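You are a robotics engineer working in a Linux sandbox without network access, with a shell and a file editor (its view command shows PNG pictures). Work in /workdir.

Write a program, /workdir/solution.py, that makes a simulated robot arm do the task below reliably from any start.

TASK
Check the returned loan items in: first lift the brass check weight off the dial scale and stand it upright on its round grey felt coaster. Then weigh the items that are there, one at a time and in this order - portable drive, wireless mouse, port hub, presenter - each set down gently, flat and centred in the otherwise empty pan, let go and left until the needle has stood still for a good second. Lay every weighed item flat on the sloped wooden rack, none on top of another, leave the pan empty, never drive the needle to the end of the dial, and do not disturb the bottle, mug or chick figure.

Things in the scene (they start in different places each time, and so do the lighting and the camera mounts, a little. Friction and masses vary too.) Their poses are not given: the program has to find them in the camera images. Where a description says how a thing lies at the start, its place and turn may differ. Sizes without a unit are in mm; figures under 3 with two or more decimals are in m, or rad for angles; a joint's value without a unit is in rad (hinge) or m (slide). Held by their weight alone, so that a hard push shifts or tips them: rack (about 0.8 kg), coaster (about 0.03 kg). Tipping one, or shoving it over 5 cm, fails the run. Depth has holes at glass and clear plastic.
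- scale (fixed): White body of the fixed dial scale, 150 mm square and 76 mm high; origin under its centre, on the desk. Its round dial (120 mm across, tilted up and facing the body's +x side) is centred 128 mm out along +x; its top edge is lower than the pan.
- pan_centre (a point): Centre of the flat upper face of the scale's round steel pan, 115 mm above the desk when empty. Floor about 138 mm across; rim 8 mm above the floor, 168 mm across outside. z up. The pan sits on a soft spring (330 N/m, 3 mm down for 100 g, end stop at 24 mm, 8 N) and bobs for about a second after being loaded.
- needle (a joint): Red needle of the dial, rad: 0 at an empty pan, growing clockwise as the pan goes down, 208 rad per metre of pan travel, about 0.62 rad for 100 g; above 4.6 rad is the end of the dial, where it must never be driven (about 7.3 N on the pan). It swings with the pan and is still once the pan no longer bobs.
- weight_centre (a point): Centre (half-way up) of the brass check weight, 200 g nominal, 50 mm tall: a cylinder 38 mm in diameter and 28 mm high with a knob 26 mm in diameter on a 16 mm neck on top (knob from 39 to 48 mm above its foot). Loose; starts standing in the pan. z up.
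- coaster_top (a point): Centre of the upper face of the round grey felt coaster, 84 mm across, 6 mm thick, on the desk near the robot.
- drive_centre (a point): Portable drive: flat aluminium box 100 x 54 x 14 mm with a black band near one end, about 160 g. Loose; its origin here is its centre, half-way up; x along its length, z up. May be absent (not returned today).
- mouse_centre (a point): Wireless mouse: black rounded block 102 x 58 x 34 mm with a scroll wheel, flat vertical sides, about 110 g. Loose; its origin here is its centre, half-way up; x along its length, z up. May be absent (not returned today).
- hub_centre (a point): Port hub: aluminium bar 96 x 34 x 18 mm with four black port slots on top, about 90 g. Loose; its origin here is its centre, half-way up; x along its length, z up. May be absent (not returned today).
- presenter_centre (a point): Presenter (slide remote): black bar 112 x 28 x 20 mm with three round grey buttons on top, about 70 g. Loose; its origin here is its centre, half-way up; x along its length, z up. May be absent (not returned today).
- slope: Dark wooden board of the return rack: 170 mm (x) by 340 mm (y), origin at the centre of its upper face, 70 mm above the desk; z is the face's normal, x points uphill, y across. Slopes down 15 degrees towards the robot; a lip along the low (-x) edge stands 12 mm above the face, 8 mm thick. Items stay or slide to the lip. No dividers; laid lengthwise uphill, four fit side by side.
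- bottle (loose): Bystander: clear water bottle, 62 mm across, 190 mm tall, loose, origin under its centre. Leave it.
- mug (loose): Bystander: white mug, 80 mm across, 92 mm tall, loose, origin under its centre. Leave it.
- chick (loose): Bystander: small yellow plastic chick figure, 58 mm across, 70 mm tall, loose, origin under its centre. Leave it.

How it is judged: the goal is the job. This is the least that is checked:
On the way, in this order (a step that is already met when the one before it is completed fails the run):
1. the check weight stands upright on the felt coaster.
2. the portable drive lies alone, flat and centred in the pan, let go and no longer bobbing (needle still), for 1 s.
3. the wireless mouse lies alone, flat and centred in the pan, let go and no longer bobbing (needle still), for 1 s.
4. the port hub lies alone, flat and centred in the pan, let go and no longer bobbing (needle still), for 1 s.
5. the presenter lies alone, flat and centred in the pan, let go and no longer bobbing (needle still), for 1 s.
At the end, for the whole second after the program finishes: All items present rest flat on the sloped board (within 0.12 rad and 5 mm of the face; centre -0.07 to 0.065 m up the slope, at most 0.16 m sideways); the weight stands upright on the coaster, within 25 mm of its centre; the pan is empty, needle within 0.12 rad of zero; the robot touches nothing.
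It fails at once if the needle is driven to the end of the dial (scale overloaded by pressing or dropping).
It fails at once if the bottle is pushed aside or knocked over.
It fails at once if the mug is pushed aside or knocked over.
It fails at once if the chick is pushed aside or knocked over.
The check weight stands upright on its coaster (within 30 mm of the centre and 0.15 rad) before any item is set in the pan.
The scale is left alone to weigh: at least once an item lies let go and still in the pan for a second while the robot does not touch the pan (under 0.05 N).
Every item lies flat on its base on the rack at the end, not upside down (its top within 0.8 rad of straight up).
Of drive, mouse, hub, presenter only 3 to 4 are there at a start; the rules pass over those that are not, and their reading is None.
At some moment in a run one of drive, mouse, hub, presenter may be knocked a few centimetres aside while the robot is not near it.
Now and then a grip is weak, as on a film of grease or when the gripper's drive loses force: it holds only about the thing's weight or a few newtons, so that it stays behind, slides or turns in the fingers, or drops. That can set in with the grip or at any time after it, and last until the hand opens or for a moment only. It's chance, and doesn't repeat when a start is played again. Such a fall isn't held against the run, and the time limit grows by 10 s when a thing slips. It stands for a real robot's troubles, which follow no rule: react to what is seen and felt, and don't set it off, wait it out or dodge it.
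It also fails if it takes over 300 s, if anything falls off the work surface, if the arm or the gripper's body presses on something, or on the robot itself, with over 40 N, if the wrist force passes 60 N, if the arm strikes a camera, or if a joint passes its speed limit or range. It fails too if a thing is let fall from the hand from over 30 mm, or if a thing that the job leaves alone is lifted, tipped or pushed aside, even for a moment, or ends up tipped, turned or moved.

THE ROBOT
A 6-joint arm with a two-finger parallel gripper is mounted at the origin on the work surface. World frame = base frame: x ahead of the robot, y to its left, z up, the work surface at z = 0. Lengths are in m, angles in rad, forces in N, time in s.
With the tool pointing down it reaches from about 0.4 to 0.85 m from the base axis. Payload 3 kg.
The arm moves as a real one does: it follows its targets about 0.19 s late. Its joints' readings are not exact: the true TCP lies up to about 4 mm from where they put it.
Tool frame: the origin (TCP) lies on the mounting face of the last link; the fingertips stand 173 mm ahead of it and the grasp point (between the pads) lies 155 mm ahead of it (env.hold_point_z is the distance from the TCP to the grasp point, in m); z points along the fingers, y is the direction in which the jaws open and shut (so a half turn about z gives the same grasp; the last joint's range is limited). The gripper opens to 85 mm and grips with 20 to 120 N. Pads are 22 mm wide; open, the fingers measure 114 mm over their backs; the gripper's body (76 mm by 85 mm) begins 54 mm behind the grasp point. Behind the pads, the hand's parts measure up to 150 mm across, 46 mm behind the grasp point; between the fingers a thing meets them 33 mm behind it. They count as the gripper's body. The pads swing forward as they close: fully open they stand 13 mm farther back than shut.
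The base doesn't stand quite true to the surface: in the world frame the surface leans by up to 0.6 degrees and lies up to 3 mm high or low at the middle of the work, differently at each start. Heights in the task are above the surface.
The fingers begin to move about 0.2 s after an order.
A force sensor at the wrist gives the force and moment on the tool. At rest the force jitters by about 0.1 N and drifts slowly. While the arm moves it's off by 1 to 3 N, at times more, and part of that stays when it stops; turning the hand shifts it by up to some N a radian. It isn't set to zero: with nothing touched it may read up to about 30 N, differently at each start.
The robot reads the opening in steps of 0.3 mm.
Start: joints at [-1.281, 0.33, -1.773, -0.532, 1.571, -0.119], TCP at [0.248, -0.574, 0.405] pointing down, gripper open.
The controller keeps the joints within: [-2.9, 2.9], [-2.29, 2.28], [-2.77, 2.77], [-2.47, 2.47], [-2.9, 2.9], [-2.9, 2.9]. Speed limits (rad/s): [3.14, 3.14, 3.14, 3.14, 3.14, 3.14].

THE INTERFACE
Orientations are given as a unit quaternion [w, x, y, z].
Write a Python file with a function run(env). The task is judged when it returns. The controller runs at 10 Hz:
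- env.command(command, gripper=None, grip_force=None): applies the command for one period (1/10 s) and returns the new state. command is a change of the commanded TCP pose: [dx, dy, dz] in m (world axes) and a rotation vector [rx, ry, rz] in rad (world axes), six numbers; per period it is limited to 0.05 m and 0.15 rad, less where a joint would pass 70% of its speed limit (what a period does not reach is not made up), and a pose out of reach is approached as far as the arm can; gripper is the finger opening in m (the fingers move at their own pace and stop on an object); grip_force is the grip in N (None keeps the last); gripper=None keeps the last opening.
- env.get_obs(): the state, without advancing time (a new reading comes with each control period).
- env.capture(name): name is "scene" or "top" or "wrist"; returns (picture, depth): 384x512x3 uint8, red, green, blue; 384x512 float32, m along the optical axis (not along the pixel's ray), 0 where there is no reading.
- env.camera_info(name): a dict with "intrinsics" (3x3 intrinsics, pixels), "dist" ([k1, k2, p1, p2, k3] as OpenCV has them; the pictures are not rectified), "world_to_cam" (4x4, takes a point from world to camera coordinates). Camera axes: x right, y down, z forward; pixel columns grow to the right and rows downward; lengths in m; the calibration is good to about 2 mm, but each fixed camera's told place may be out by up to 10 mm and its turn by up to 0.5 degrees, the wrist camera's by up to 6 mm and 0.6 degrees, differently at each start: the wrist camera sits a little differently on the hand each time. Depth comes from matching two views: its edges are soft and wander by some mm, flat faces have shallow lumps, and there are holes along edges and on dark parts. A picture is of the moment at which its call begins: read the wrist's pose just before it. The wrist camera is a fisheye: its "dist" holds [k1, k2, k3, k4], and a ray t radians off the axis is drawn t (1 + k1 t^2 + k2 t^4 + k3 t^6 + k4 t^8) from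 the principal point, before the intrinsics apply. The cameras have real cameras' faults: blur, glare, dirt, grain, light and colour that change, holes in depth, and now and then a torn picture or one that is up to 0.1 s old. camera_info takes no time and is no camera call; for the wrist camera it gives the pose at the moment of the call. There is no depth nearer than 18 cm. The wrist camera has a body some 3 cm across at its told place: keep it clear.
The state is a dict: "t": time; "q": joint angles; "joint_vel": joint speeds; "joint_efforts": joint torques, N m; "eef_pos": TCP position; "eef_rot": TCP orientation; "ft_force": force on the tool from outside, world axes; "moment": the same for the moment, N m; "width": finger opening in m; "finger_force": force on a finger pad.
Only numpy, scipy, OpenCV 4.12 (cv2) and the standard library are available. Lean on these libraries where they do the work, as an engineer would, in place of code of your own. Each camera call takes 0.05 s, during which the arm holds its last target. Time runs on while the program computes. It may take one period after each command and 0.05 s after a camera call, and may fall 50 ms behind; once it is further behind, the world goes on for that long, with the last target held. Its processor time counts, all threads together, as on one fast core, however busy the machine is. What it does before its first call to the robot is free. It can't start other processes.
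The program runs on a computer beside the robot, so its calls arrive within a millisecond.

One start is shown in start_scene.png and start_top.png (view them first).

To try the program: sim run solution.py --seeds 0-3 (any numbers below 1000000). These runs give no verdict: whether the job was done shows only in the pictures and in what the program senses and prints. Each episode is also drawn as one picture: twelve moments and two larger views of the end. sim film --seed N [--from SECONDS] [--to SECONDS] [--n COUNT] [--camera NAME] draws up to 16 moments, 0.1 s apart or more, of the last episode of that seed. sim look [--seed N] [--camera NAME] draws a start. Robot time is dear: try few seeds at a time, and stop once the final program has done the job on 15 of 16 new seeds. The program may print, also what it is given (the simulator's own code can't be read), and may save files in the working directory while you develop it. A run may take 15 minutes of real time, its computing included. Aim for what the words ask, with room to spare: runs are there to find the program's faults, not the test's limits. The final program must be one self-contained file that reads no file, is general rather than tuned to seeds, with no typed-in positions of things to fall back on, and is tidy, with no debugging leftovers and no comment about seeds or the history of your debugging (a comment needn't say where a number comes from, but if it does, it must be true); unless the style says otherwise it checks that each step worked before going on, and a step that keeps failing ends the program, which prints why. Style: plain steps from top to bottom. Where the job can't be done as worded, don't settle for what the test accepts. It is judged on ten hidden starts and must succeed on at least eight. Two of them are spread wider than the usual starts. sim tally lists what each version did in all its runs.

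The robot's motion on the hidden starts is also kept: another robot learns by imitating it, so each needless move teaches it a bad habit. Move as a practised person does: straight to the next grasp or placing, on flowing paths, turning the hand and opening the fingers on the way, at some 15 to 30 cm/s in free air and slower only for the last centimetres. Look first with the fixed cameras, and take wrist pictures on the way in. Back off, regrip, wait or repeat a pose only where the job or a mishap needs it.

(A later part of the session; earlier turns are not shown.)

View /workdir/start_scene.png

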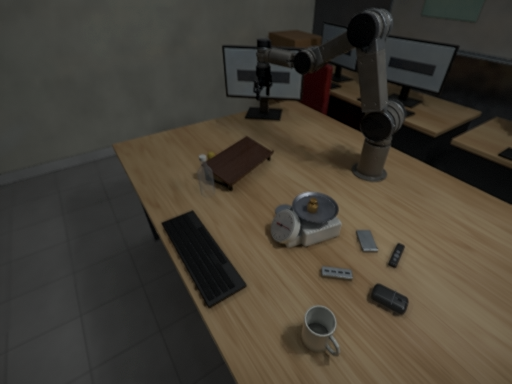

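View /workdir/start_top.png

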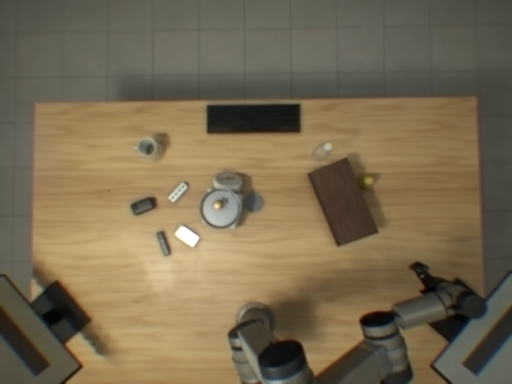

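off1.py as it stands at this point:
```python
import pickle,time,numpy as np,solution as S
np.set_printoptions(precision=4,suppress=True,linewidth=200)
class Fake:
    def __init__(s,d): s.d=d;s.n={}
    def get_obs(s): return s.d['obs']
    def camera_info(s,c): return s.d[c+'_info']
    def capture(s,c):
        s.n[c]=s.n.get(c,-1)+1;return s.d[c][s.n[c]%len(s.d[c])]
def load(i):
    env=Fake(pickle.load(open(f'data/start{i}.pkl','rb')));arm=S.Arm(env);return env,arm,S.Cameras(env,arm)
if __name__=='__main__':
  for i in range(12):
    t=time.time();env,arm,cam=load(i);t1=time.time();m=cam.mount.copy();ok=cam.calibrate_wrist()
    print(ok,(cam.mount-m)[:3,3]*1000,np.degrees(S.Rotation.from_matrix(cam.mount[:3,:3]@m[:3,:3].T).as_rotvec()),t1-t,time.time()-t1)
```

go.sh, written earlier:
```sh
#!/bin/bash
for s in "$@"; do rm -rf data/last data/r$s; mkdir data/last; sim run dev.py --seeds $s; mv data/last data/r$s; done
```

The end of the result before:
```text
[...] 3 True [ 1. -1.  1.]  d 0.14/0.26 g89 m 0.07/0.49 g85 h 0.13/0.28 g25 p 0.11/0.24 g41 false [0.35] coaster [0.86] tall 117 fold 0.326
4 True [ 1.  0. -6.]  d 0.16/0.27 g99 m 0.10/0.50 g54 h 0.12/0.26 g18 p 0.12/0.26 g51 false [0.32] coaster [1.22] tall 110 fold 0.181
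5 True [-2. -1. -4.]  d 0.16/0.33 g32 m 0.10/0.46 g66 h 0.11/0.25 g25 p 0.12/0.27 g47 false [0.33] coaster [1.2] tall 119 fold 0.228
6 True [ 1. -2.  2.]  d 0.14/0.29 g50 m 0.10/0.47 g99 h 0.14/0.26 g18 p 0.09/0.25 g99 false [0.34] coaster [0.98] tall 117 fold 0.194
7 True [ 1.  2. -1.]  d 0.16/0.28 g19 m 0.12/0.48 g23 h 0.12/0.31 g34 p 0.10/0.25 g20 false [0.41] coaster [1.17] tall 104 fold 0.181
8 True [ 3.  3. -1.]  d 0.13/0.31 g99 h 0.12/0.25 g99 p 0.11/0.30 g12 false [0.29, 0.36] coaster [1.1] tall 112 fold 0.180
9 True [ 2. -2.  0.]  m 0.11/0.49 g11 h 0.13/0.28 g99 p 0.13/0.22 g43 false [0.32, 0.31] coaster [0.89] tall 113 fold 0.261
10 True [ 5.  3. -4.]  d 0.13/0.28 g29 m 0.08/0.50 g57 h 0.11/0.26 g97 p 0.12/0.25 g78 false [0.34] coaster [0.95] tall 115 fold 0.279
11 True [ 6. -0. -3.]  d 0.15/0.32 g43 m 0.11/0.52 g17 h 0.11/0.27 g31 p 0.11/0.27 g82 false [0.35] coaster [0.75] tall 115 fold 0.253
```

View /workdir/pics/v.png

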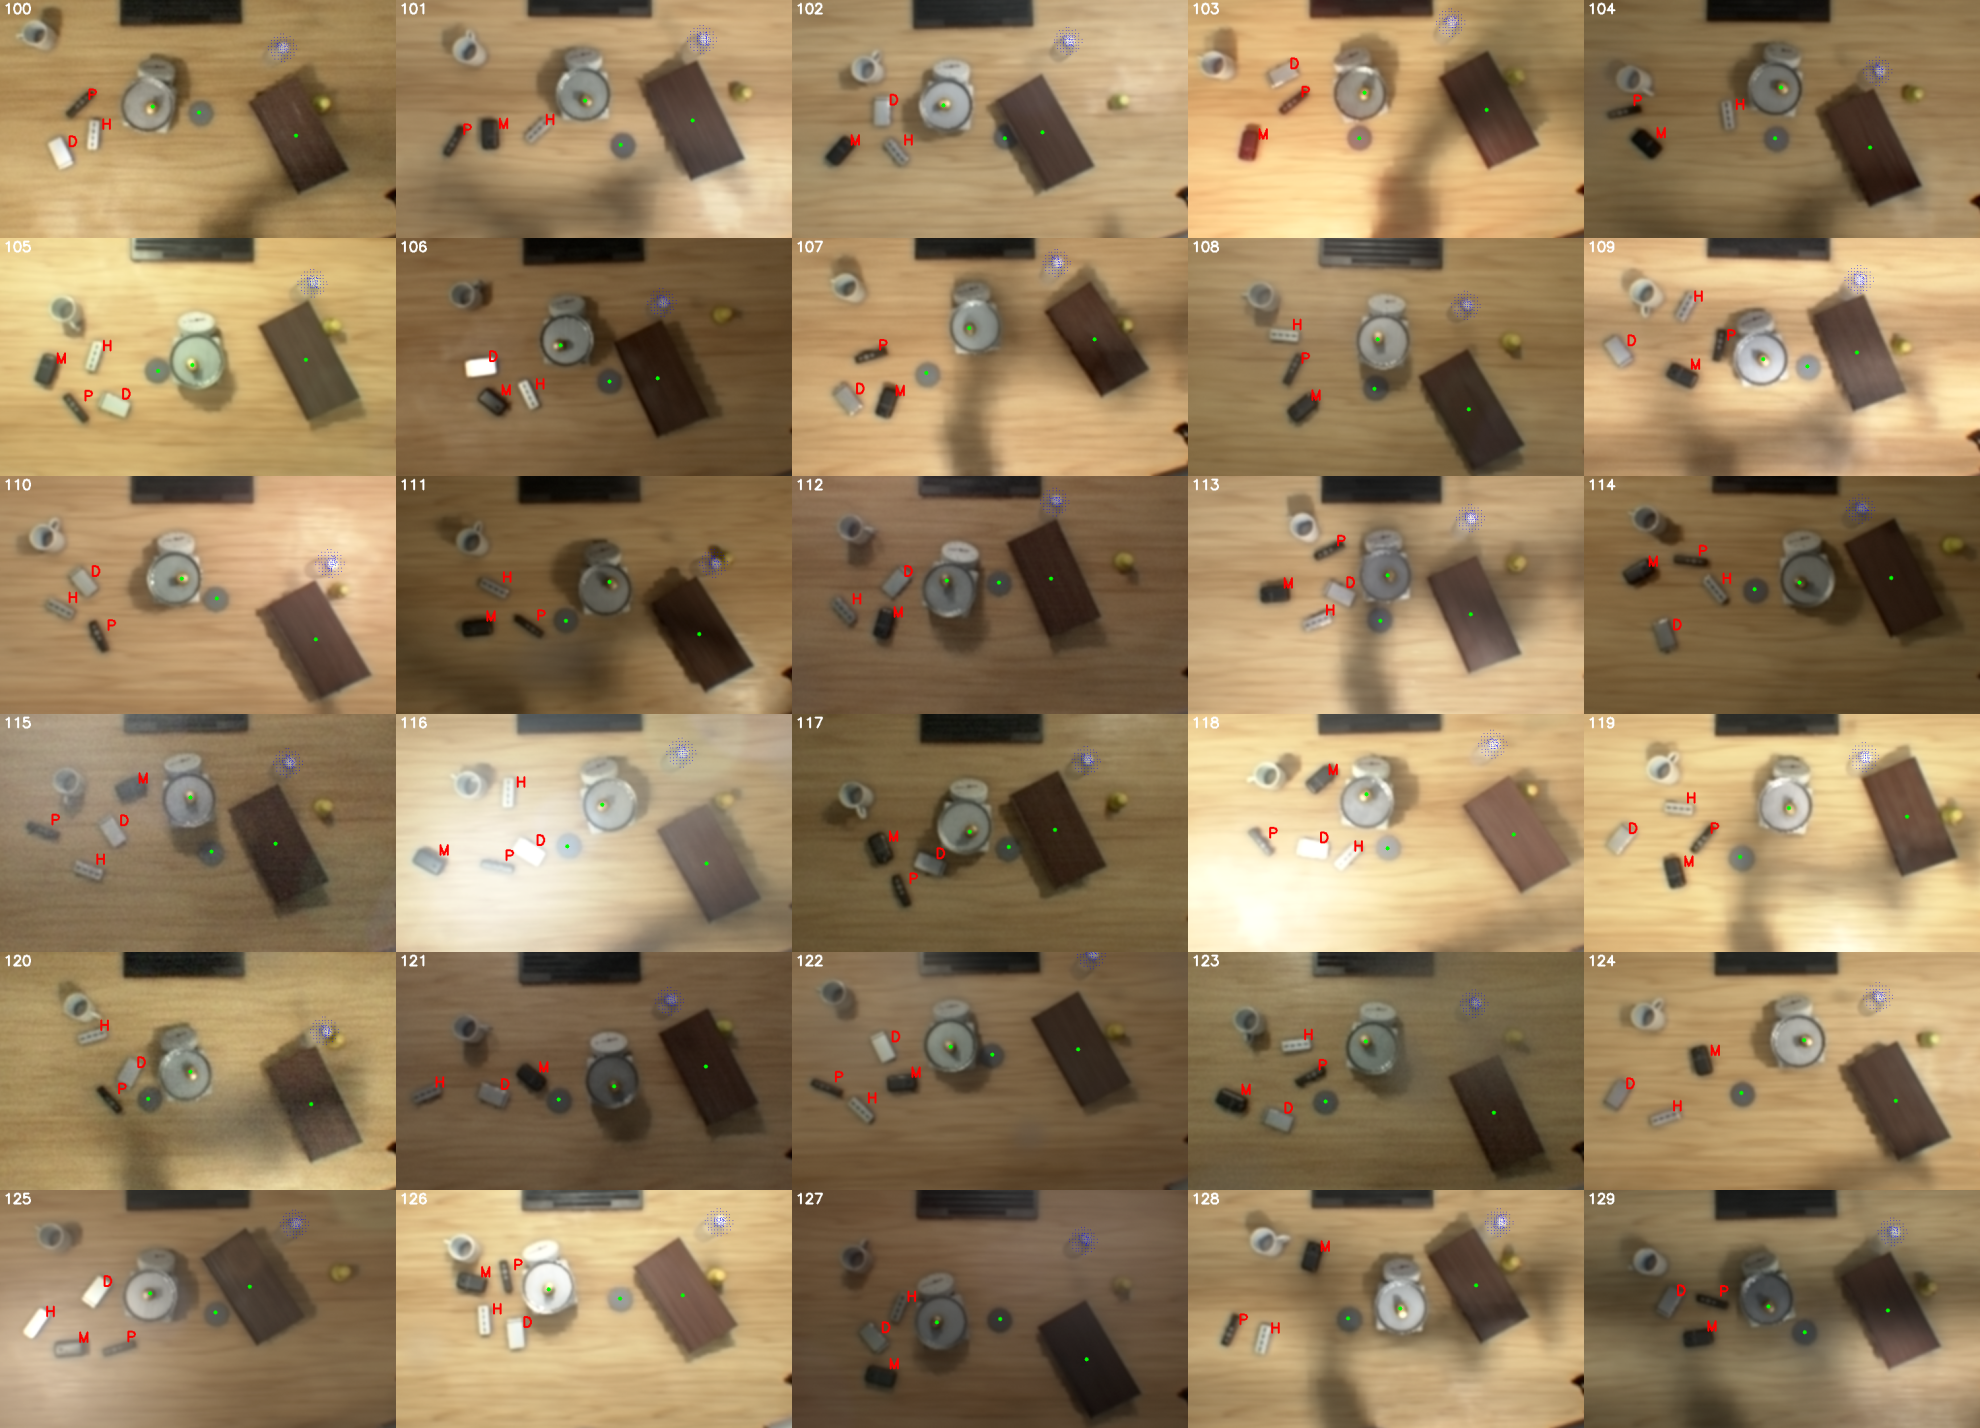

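```bash
cd /workdir; cat > off7.py <<'E'
from off1 import *
import cv2
env,arm,cam=load(0);cam.calibrate_wrist();log,pics=pickle.load(open('data/p1.pkl','rb'));ims=[]
for i,w in((17,.085),(19,.058),(21,.03)):
    y,z=np.meshgrid(np.arange(-.09,.09,.00033),np.arange(.13,-.01,-.00033))
    P=np.stack([.013+0*y,y,z],-1);u=cam.project(np.float32(S.local(S.HAND_TO_TOOL@cam.mount,P)))
    im=cv2.remap(pics[i][4][0][...,::-1].copy(),u,None,1)
    for k in range(-8,9): cv2.line(im,(int((k*.01+.09)/.00033),0),(int((k*.01+.09)/.00033),500),(255,200,0) if k else (0,0,255),1)
    for k in range(0,13): cv2.line(im,(0,int((.13-k*.01)/.00033)),(600,int((.13-k*.01)/.00033)),(255,200,0) if k%5 else (0,0,255),1)
    for b in S.hand_boxes(w)[:5]: cv2.rectangle(im,(int((.09-b[2])/.00033),0),(int((.09+b[2])/.00033),int((.13-b[3])/.00033)),(0,255,0),1)
    ims.append(im)
r=[]
for s in(102,109):
    d=pickle.load(open(f'data/start{s}.pkl','rb'))
    r+=[cv2.resize(d['top'][0][0][150:270,190:350,::-1],(409,307)),cv2.resize(d['scene'][0][0][150:270,200:360,::-1],(409,307))]
a=np.hstack(ims);b=np.hstack(r);cv2.imwrite('pics/v.png',np.vstack([a[:,:1636],b]))
E
python3 off7.py
```

View /workdir/pics/v.png

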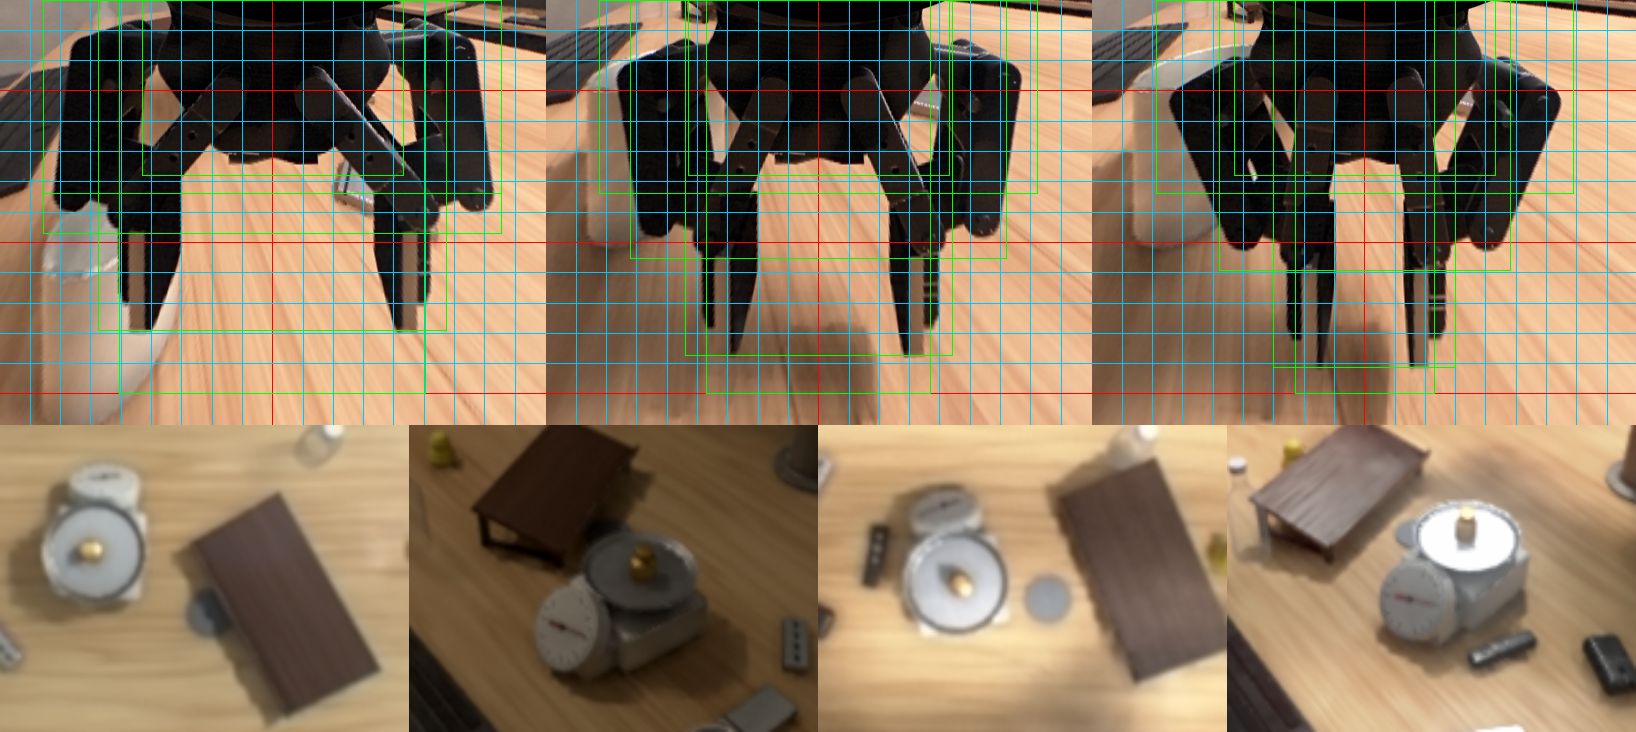

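```bash
cd /workdir && cat -n solution.py | sed -n 1,420p
```

```bash
cd /workdir && cat -n solution.py | sed -n 420,820p
```

```bash
cd /workdir && cat -n solution.py | sed -n '820,$p'; ls; cat slide.py drop.py mkdev.py go.sh off6.py
```

```text
     1	"""Check in the returned loan items: check weight to its coaster, then weigh and shelve each item.
     2	
     3	Frames are 4x4 matrices in the robot's base frame, z up. A thing's frame lies under its centre,
     4	x along its length. The hand's frame lies between the shut fingertips, x towards the wrist camera,
     5	y along the jaws and z back up the fingers. Lengths are in m, angles in rad.
     6	"""
     7	from collections import deque, namedtuple
     8	from itertools import product
     9	
    10	import cv2
    11	import numpy as np
    12	from scipy import ndimage
    13	from scipy.optimize import least_squares
    14	from scipy.spatial.transform import Rotation
    15	
    16	cv2.setNumThreads(1)
    17	
    18	# A shape is a rounded rectangle. It stands out from the height `foot` up to `height`, and from
    19	# above its outline is seen at about the height `brim`.
    20	Shape = namedtuple("Shape", "length width corner height brim foot", defaults=(0.0, 0.0, 0.0))
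    21	PAN = Shape(0.168, 0.168, 0.084, 0.110, 0.117, 0.090)
    22	PAN_FLOOR = Shape(0.134, 0.134, 0.067)
    23	COASTER = Shape(0.084, 0.084, 0.042, 0.006, 0.005)
    24	BOARD = Shape(0.178, 0.340, 0.002, 0.0, -0.003, -0.020)     # with its lip
    25	LIP = Shape(0.008, 0.340, 0.0, 0.012)
    26	KNOB = Shape(0.026, 0.026, 0.013, 0.048, 0.044, 0.030)
    27	DESK_PATCH = Shape(0.44, 0.44, 0.22)
    28	
    29	# `tips` is how high above the thing's base the fingertips take hold.
    30	Kind = namedtuple("Kind", "name shape mass tips black")
    31	WEIGHT = Kind("check weight", Shape(0.038, 0.038, 0.019, 0.050), 0.200, 0.008, False)
    32	# The weight's rims, each with the x from which on the wrist camera sees it.
    33	WEIGHT_RIMS = ((KNOB, -1), (KNOB._replace(height=0.039), 0.006),
    34	               (WEIGHT.shape._replace(height=0.028), 0.008), (WEIGHT.shape._replace(height=0), 0.008))
    35	ITEMS = (Kind("drive", Shape(0.100, 0.054, 0.003, 0.014, 0.010), 0.160, 0.003, False),
    36	         Kind("mouse", Shape(0.102, 0.058, 0.012, 0.034, 0.025), 0.110, 0.010, True),
    37	         Kind("hub", Shape(0.096, 0.034, 0.003, 0.018, 0.013), 0.090, 0.004, False),
    38	         Kind("presenter", Shape(0.112, 0.028, 0.005, 0.020, 0.015), 0.070, 0.004, True))
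    39	
    40	PAN_HEIGHT = 0.115
    41	PAN_SAG = 9.81 / 330        # m per kg
    42	LIP_X = LIP.length - BOARD.length / 2       # the lip's inner face
    43	BOTTLE = Shape(0.084, 0.084, 0.042, 0.170)      # with a margin all round
    44	
    45	PERIOD = 0.1
    46	FAST, NEAR, SLOW = 0.27, 0.15, 0.035    # m/s in free air, close to things, for the last bit
    47	FEEL = 0.012                # m/s when feeling for a contact
    48	TURN_RATE = 1.2             # rad/s
    49	MAX_TWIST = 2.55            # hand's turn from the outward direction that the last joint allows
    50	MIN_FOLD = 0.15             # distance from the base axis to the fourth joint that the elbow allows
    51	MAX_OPENING = 0.085
    52	RELEASE = 0.014             # how much wider than a thing the fingers open to let it go
    53	GRIP_FORCE = 20.0
    54	TRIES = 5
    55	
    56	HAND_TO_TOOL = np.array([[1, 0, 0, 0], [0, -1, 0, 0], [0, 0, -1, 0.173], [0, 0, 0, 1.0]])
    57	
    58	# Straight edges of the open hand's outline as the wrist camera sees it: two ends each, in mm in
    59	# the tool frame, for the +y half. The other half is the mirror image.
    60	HAND_EDGES = 1e-3 * np.array([
    61	    [-6.8, 42.3, 157.9, 8.4, 42.3, 157.7], [-10.7, 42.6, 131.6, -10.8, 42.8, 156.4],
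    62	    [10.0, 43.6, 156.9, 10.2, 48.6, 157.0], [19.7, 21.3, 88.1, 18.3, 29.6, 98.6],
    63	    [11.3, 7.5, 98.4, 11.1, 14.1, 98.7], [10.7, 18.4, 94.7, 10.5, 23.0, 91.9],
    64	    [6.3, 56.4, 148.0, 7.5, 55.5, 129.0], [7.8, 59.5, 116.5, 8.0, 64.4, 114.3],
    65	    [13.9, 64.4, 111.5, 13.7, 69.6, 111.0], [12.6, 72.9, 104.7, 14.0, 66.4, 64.2],
    66	    [10.6, 32.9, 76.7, 10.8, 36.2, 72.0], [-6.7, 58.7, 105.2, -5.2, 53.2, 105.8],
    67	]).reshape(-1, 2, 3)
    68	
    69	
    70	class Failure(Exception):
    71	    """A step that cannot be done; it ends the program."""
    72	
    73	
    74	# ---------------------------------------------------------------- geometry
    75	
    76	def frame(x=0.0, y=0.0, z=0.0, yaw=0.0, tilt=(0.0, 0.0)):
    77	    """A frame at x, y, z, turned by `yaw` and then tilted by a level rotation vector."""
    78	    c, s = np.cos(yaw), np.sin(yaw)
    79	    pose = np.array([[c, -s, 0, x], [s, c, 0, y], [0, 0, 1, z], [0, 0, 0, 1]])
    80	    pose[:3, :3] = cv2.Rodrigues(np.array([tilt[0], tilt[1], 0.0]))[0] @ pose[:3, :3]
    81	    return pose
    82	
    83	
    84	def tilt_of(up):
    85	    """The level rotation vector that takes z to the direction `up`."""
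    86	    up = up / np.linalg.norm(up)
    87	    return np.array([-up[1], up[0]]) / np.sinc(np.arccos(min(up[2], 1.0)) / np.pi)
    88	
    89	
    90	def coords(pose):
    91	    """The numbers x, y, z, yaw, tilt x, tilt y of a frame; yaw is taken about the outward direction."""
    92	    tilt = tilt_of(pose[:3, 2])
    93	    ahead = pose[:3, 0] @ frame(tilt=tilt)[:3, :3]
    94	    outward = np.arctan2(pose[1, 3], pose[0, 3])
    95	    yaw = outward + wrap(np.arctan2(ahead[1], ahead[0]) - outward)
    96	    return np.array([*pose[:3, 3], yaw, *tilt])
    97	
    98	
    99	def wrap(angle):
   100	    return (angle + np.pi) % (2 * np.pi) - np.pi
   101	
   102	
   103	def yaw_of(pose):
   104	    return coords(pose)[3]
   105	
   106	
   107	def inv(pose):
   108	    return np.linalg.inv(pose)
   109	
   110	
   111	def apply(pose, points):
   112	    return points @ pose[:3, :3].T + pose[:3, 3]
   113	
   114	
   115	def local(pose, points):
   116	    return (points - pose[:3, 3]) @ pose[:3, :3]
   117	
   118	
   119	def distance(a, b):
   120	    """Horizontal distance between two frames."""
   121	    return np.linalg.norm(a[:2, 3] - b[:2, 3])
   122	
   123	
   124	def outside(shape, points, x=0.0, y=0.0, yaw=0.0):
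   125	    """How far points lie outside the shape's outline (negative inside)."""
   126	    dx, dy = points[..., 0] - x, points[..., 1] - y
   127	    u = abs(dx * np.cos(yaw) + dy * np.sin(yaw)) - shape.length / 2 + shape.corner
   128	    v = abs(dy * np.cos(yaw) - dx * np.sin(yaw)) - shape.width / 2 + shape.corner
   129	    return np.hypot(np.maximum(u, 0), np.maximum(v, 0)) + np.minimum(np.maximum(u, v), 0) - shape.corner
   130	
   131	
   132	def top_points(shape, pose, height, step=0.006):
   133	    """Points that cover the shape's upper face."""
   134	    xs, ys = (np.linspace(-s / 2, s / 2, int(s / step) + 2) for s in (shape.length, shape.width))
   135	    points = np.stack(np.meshgrid(xs, ys, [height]), -1).reshape(-1, 3)
   136	    return apply(pose, points[outside(shape, points) < 0.002])
   137	
   138	
   139	def fit_plane(points, band):
   140	    """Frame of the plane through most of the points, above the origin and not turned."""
   141	    design = np.c_[points[:, :2], np.ones(len(points))]
   142	    near = np.ones(len(points), bool)
   143	    for _ in range(4):
   144	        a, b, c = np.linalg.lstsq(design[near], points[near, 2], rcond=None)[0]
   145	        off = abs(design @ [a, b, c] - points[:, 2])
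   146	        near = off < max(band, np.median(off))
   147	    return frame(z=c, tilt=tilt_of(np.array([-a, -b, 1])))
   148	
   149	
   150	def rasterise(xy, values, corner, size, cell):
   151	    """Mean value and number of points in each cell of a square grid, indexed [x, y]."""
   152	    index = np.floor((xy - corner) / cell).astype(int)
   153	    inside = ((index >= 0) & (index < size)).all(1)
   154	    flat = index[inside, 0] * size + index[inside, 1]
   155	    count = np.bincount(flat, minlength=size * size).reshape(size, size)
   156	    total = np.bincount(flat, values[inside], size * size).reshape(size, size)
   157	    return (total / np.maximum(count, 1)).astype(np.float32), count
   158	
   159	
   160	def cell_centres(corner, size, cell):
   161	    return corner + (np.mgrid[:size, :size].transpose(1, 2, 0) + 0.5) * cell
   162	
   163	
   164	# ---------------------------------------------------------------- the arm
   165	
   166	class Arm:
   167	    """Runs along a route of straight legs; a moving average rounds the corners and the starts."""
   168	
   169	    def __init__(self, env):
   170	        self.env = env
   171	        self.state = env.get_obs()
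   172	        self.opening = MAX_OPENING
   173	        self.weakest = 0.0      # least finger force since this was last set
   174	        self.rest_here()
   175	
   176	    def tool(self):
   177	        pose = np.eye(4)
   178	        pose[:3, :3] = Rotation.from_quat(self.state["eef_rot"], scalar_first=True).as_matrix()
   179	        pose[:3, 3] = self.state["eef_pos"]
   180	        return pose
   181	
   182	    def hand(self):
   183	        return self.tool() @ inv(HAND_TO_TOOL)
   184	
   185	    def rest_here(self):
   186	        """Take the measured pose as the commanded one; the arm must be at rest."""
   187	        self.sent = self.tool()
   188	        self.halt(self.hand())
   189	
   190	    def halt(self, pose):
   191	        """Give up the route and stop at a hand frame close by."""
   192	        self.lead = coords(pose)
   193	        self.recent = deque([self.lead] * 4, maxlen=4)
   194	        self.route = []
   195	
   196	    def brake(self):
   197	        """Stop where the hand was last sent."""
   198	        self.halt(self.sent @ inv(HAND_TO_TOOL))
   199	
   200	    def go(self, *legs):
   201	        """Replace the route by legs of (hand frame, speed)."""
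   202	        self.route = [(coords(pose), speed) for pose, speed in legs]
   203	
   204	    def lead_frame(self):
   205	        return frame(*self.lead[:4], self.lead[4:])
   206	
   207	    def moving(self):
   208	        return bool(self.route) or not np.array_equal(self.recent[0], self.lead)
   209	
   210	    def step(self):
   211	        time_left = PERIOD
   212	        while self.route and time_left > 0:
   213	            goal, speed = self.route[0]
   214	            gap = goal - self.lead
   215	            need = max(np.linalg.norm(gap[:3]) / speed, np.linalg.norm(gap[3:]) / TURN_RATE)
   216	            self.lead = self.route.pop(0)[0] if need <= time_left else self.lead + gap * time_left / need
   217	            time_left -= need
   218	        self.recent.append(self.lead)
   219	        mean = np.mean(self.recent, 0)
   220	        target = frame(*mean[:4], mean[4:]) @ HAND_TO_TOOL
   221	        shift = target[:3, 3] - self.sent[:3, 3]
   222	        turn = Rotation.from_matrix(target[:3, :3] @ self.sent[:3, :3].T).as_rotvec()
   223	        self.sent = target
   224	        self.state = self.env.command(np.r_[shift, turn], self.opening, GRIP_FORCE)
   225	        self.weakest = min(self.weakest, self.state["finger_force"])
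   226	
   227	    def run(self, until=lambda: False):
   228	        """Follow the route to its end; True if `until` came true first."""
   229	        while self.moving():
   230	            self.step()
   231	            if until():
   232	                return True
   233	        return False
   234	
   235	    def wait(self, periods):
   236	        for _ in range(periods):
   237	            self.step()
   238	
   239	
   240	def tips_back(opening):
   241	    """How much farther back than when shut the fingertips stand."""
   242	    return np.interp(opening, [0.015, 0.030, 0.045, 0.058, 0.070, 0.085],
   243	                     [0.0, 0.0007, 0.0024, 0.0048, 0.0078, 0.013])
   244	
   245	
   246	def fourth_joint(hand):
   247	    """Distance from the base axis and height of the arm's fourth joint."""
   248	    x, y, z = hand[:3, 3] + 0.2265 * hand[:3, 2]
   249	    reach = np.sqrt(x * x + y * y - 0.074 ** 2)
   250	    swing = np.arctan2(y, x) - np.arctan2(0.074, reach)
   251	    lean = np.arctan2(hand[:2, 2] @ [np.cos(swing), np.sin(swing)], hand[2, 2])
   252	    return reach - 0.232 * np.cos(lean), z + 0.232 * np.sin(lean)
   253	
   254	
   255	def hand_boxes(opening):
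   256	    """The hand as boxes open to the top: centre x, half x, half y and underside of each."""
   257	    back = tips_back(opening)
   258	    return np.array([[0, 0.011, opening / 2 + 0.008, 0.0],              # pads
   259	                     [0, 0.011, opening / 2 + 0.015, back + 0.008],     # backs of the fingers
   260	                     [0, 0.019, opening / 2 + 0.033, back + 0.040],     # knuckles
   261	                     [0, 0.019, opening / 8 + 0.065, 0.066],            # outer links
   262	                     [0, 0.038, 0.043, 0.072],                          # body
   263	                     [0.070, 0.030, 0.020, 0.122]])                     # camera
   264	
   265	
   266	def clearance(hand, boxes, obstacles):
   267	    """Least gap between the obstacles and the boxes, as the hand comes in along its fingers."""
   268	    p = local(hand, obstacles)[:, None]
   269	    gaps = np.stack([abs(p[..., 0] - boxes[:, 0]) - boxes[:, 1], abs(p[..., 1]) - boxes[:, 2],
   270	                     boxes[:, 3] - p[..., 2]])
   271	    return (np.linalg.norm(np.maximum(gaps, 0), axis=0) + np.minimum(gaps.max(0), 0)).min(initial=1.0)
   272	
   273	
   274	def choose(options, obstacles, wanted):
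   275	    """Of (cost, hand frame, boxes, ...) the cheapest that keeps the wanted gap, or nearly so."""
   276	    best, best_cost, best_gap = None, np.inf, None
   277	    for option in sorted(options, key=lambda o: o[0]):
   278	        cost, hand, boxes = option[:3]
   279	        if cost >= best_cost:
   280	            break
   281	        if abs(yaw_of(hand) - np.arctan2(hand[1, 3], hand[0, 3])) > MAX_TWIST:
   282	            continue
   283	        gap = clearance(hand, boxes, obstacles[(abs(obstacles[:, :2] - hand[:2, 3]) < 0.16).all(1)])
   284	        (fold, height), (fold_above, _) = fourth_joint(hand), fourth_joint(hand @ frame(z=0.11))
   285	        cost += 400 * max(wanted - gap, 0) + 200 * max(MIN_FOLD - min(fold, fold_above), 0.19 - height, 0)
   286	        if cost < best_cost:
   287	            best, best_cost, best_gap = option, cost, gap
   288	    return best, best_gap
   289	
   290	
   291	def path(start, goal, boxes, obstacles, height):
   292	    """Legs that lift the hand, carry it low over the obstacles and end `height` or more over the goal."""
   293	    a, b = coords(start), coords(goal @ frame(z=height))
   294	    way = np.linspace(a, b, int(np.linalg.norm(b[:2] - a[:2]) / 0.025) + 2)
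   295	    for place in way[1:-1]:     # swing wide of the base
   296	        place[:2] *= 1 + max(MIN_FOLD - fourth_joint(frame(*place[:4], place[4:]))[0], 0) / np.hypot(*place[:2])
   297	    for place in way:
   298	        near = obstacles[(abs(obstacles[:, :2] - place[:2]) < 0.14).all(1)]
   299	        p = local(frame(place[0], place[1], 0, place[3]), near)[:, None]
   300	        under = (abs(p[..., 0] - boxes[:, 0]) < boxes[:, 1] + 0.025) & (abs(p[..., 1]) < boxes[:, 2] + 0.025)
   301	        place[2] = max(place[2], (p[..., 2] - boxes[:, 3])[under].max(initial=0.005) + 0.030)
   302	    i = 0
   303	    while i < len(way) - 1:     # bridge the dips
   304	        j = i + 1 + np.argmax((way[i + 1:, 2] - way[i, 2]) / np.arange(1, len(way) - i))
   305	        way[i:j + 1, 2] = np.linspace(way[i, 2], way[j, 2], j + 1 - i)
   306	        i = j
   307	    up = start @ frame(z=(way[0, 2] - start[2, 3]) / start[2, 2])
   308	    over = goal @ frame(z=(way[-1, 2] - goal[2, 3]) / goal[2, 2])
   309	    return [(up, NEAR)] + [(frame(*place[:4], place[4:]), FAST) for place in way[1:-1]] + [(over, FAST)]
   310	
   311	
   312	# ---------------------------------------------------------------- the cameras
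   313	
   314	# Points in the base frame with their colours, the camera's place and the softness of depth edges.
   315	View = namedtuple("View", "points colours eye blur picture", defaults=(None,))
   316	Match = namedtuple("Match", "pose misfit seen rise")
   317	
   318	
   319	class Cameras:
   320	    def __init__(self, env, arm):
   321	        self.env = env
   322	        self.correction = {"top": np.eye(4), "scene": np.eye(4)}
   323	        info = env.camera_info("wrist")
   324	        self.lens = info["intrinsics"], np.asarray(info["dist"], float)
   325	        self.mount = self.told_mount = inv(arm.tool()) @ inv(info["world_to_cam"])
   326	        pixels = np.mgrid[:384:2, :512:2][::-1].reshape(2, -1).T.astype(float)
   327	        rays = cv2.fisheye.undistortPoints(pixels[None], *self.lens)[0]
   328	        self.wrist_rays = np.c_[rays, np.ones(len(rays))]
   329	        self.wrist_field = np.linalg.norm(pixels - self.lens[0][:2, 2], axis=1) < self.lens[0][0, 0]
   330	        self.fixed_rays = {}
   331	        pixels = np.mgrid[:384, :512][::-1].reshape(2, -1).T.astype(np.float32)
   332	        for name in self.correction:
   333	            info = env.camera_info(name)
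   334	            rays = cv2.undistortPoints(pixels[None], info["intrinsics"], np.asarray(info["dist"], float))
   335	            self.fixed_rays[name] = cv2.convertPointsToHomogeneous(rays)[:, 0]
   336	
   337	    def fixed(self, name, count=1):
   338	        """The mean of some pictures from a fixed camera, cut to the space the hand works in."""
   339	        pictures, depths = zip(*(self.env.capture(name) for _ in range(count)))
   340	        depth = sum(depths) / np.maximum(sum(np.float32(d > 0) for d in depths), 1)
   341	        camera = self.correction[name] @ inv(self.env.camera_info(name)["world_to_cam"])
   342	        points = apply(np.float32(camera), self.fixed_rays[name] * depth.reshape(-1, 1))
   343	        x, y, z = points.T.reshape(3, *depth.shape)
   344	        by_arm = cv2.dilate(np.uint8((z > 0.23) & (depth > 0)), np.ones((7, 7)))
   345	        keep = (depth > 0) & (by_arm == 0) & (z > -0.04) & (x > 0.08) & (abs(np.hypot(x, y) - 0.6) < 0.38)
   346	        colours = np.mean([picture[keep] for picture in pictures], 0)
   347	        return View(points[keep.ravel()], colours, camera[:3, 3], 0.003)
   348	
   349	    def wrist(self):
   350	        camera = inv(self.env.camera_info("wrist")["world_to_cam"]) @ inv(self.told_mount) @ self.mount
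   351	        picture, depth = self.env.capture("wrist")
   352	        depth = depth[::2, ::2].ravel()
   353	        keep = (depth > 0) & self.wrist_field
   354	        points = apply(camera, self.wrist_rays[keep] * depth[keep, None])
   355	        return View(points, None, camera[:3, 3], 0.0012, picture)
   356	
   357	    def project(self, points):
   358	        """Pixels in the wrist picture of points in that camera's frame."""
   359	        flat = (points[..., :2] / points[..., 2:]).reshape(1, -1, 2)
   360	        return cv2.fisheye.distortPoints(flat, *self.lens).reshape(*points.shape[:-1], 2)
   361	
   362	    def calibrate_wrist(self):
   363	        """Find how the wrist camera really sits, from the outline of the open hand in its picture."""
   364	        grey = cv2.GaussianBlur(self.env.capture("wrist")[0].astype(np.float32).mean(2), (0, 0), 0.8)
   365	        half = np.linspace(HAND_EDGES[:, 0], HAND_EDGES[:, 1], 5, axis=1)
   366	        edges = np.concatenate([half, half * [1, -1, 1]])
   367	
   368	        def mount(error):
   369	            pose = self.mount.copy()
   370	            pose[:3, :3] = Rotation.from_rotvec(error[3:]).as_matrix() @ pose[:3, :3]
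   371	            pose[:3, 3] += error[:3]
   372	            return pose
   373	
   374	        def sample(image, pixels):
   375	            return ndimage.map_coordinates(image, [pixels[..., 1], pixels[..., 0]], order=1, mode="nearest")
   376	
   377	        along = np.gradient(self.project(local(self.mount, edges)), axis=1)
   378	        outward = along[..., ::-1] * [1, -1] / np.linalg.norm(along, axis=-1, keepdims=True)
   379	        outward[len(half):] *= -1
   380	        edges, outward = edges.reshape(-1, 3), outward.reshape(-1, 2)
   381	
   382	        shifts = 1e-3 * np.mgrid[-7.5:8:1.5, -7.5:8:1.5, -9:7:1.5].reshape(3, -1).T
   383	        pixels = self.project(local(self.mount, edges[::2] - shifts[:, None]))
   384	        soft = cv2.GaussianBlur(np.sqrt(grey), (0, 0), 1.5)
   385	        contrast = sample(soft, pixels + 1.5 * outward[::2]) - sample(soft, pixels - 1.5 * outward[::2])
   386	        error = np.r_[shifts[contrast.sum(1).argmax()], 0, 0, 0]
   387	        for span in (4.0, 2.5):
   388	            pixels = self.project(local(mount(error), edges))
   389	            steps = np.arange(-span, span + 0.1, 0.25)
   390	            line = pixels[:, None] + outward[:, None] * steps[:, None]
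   391	            slope = sample(grey, line + outward[:, None]) - sample(grey, line - outward[:, None])
   392	            peak = slope.max(1)
   393	            weights = np.maximum(slope - 0.6 * peak[:, None], 0) + 1e-9
   394	            weights *= abs(steps - steps[slope.argmax(1), None]) < 1.6
   395	            found = pixels + outward * ((weights * steps).sum(1) / weights.sum(1))[:, None]
   396	            trust = np.clip(peak / np.percentile(peak, 70), 0, 1)
   397	
   398	            def residuals(e):
   399	                off = ((self.project(local(mount(e), edges)) - found) * outward).sum(1)
   400	                return np.r_[off * trust / 0.3, e[:3] / 0.004, e[3:] / 0.006]
   401	
   402	            error = least_squares(residuals, error, loss="cauchy", f_scale=1.4, x_scale=1e-3, max_nfev=10).x
   403	        if np.median(abs(residuals(error))) > 1.5:
   404	            return False
   405	        self.mount = mount(error)
   406	        return True
   407	
   408	
   409	class Hold:
   410	    """A thing in the fingers. Its edges in the wrist picture at the grip show later whether it has shifted."""
   411	
   412	    def __init__(self, cameras, thing, pose, width):
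   413	        self.cameras, self.thing, self.width = cameras, thing, width
   414	        self.pose = self.first_pose = pose      # the thing's frame in the hand's
   415	        self.shift = np.zeros(3)                # forward, down and turn about the jaws' axis since the grip
   416	        self.doubtful = False
   417	        self.pivot = np.array([0, 0, tips_back(width) + 0.004])
   418	        marks = []
   419	        for shape, from_x in WEIGHT_RIMS if thing.kind is WEIGHT else [(thing.shape, -1)]:
   420	            grown = shape._replace(length=shape.length + 0.003, width=shape.width + 0.003)
```

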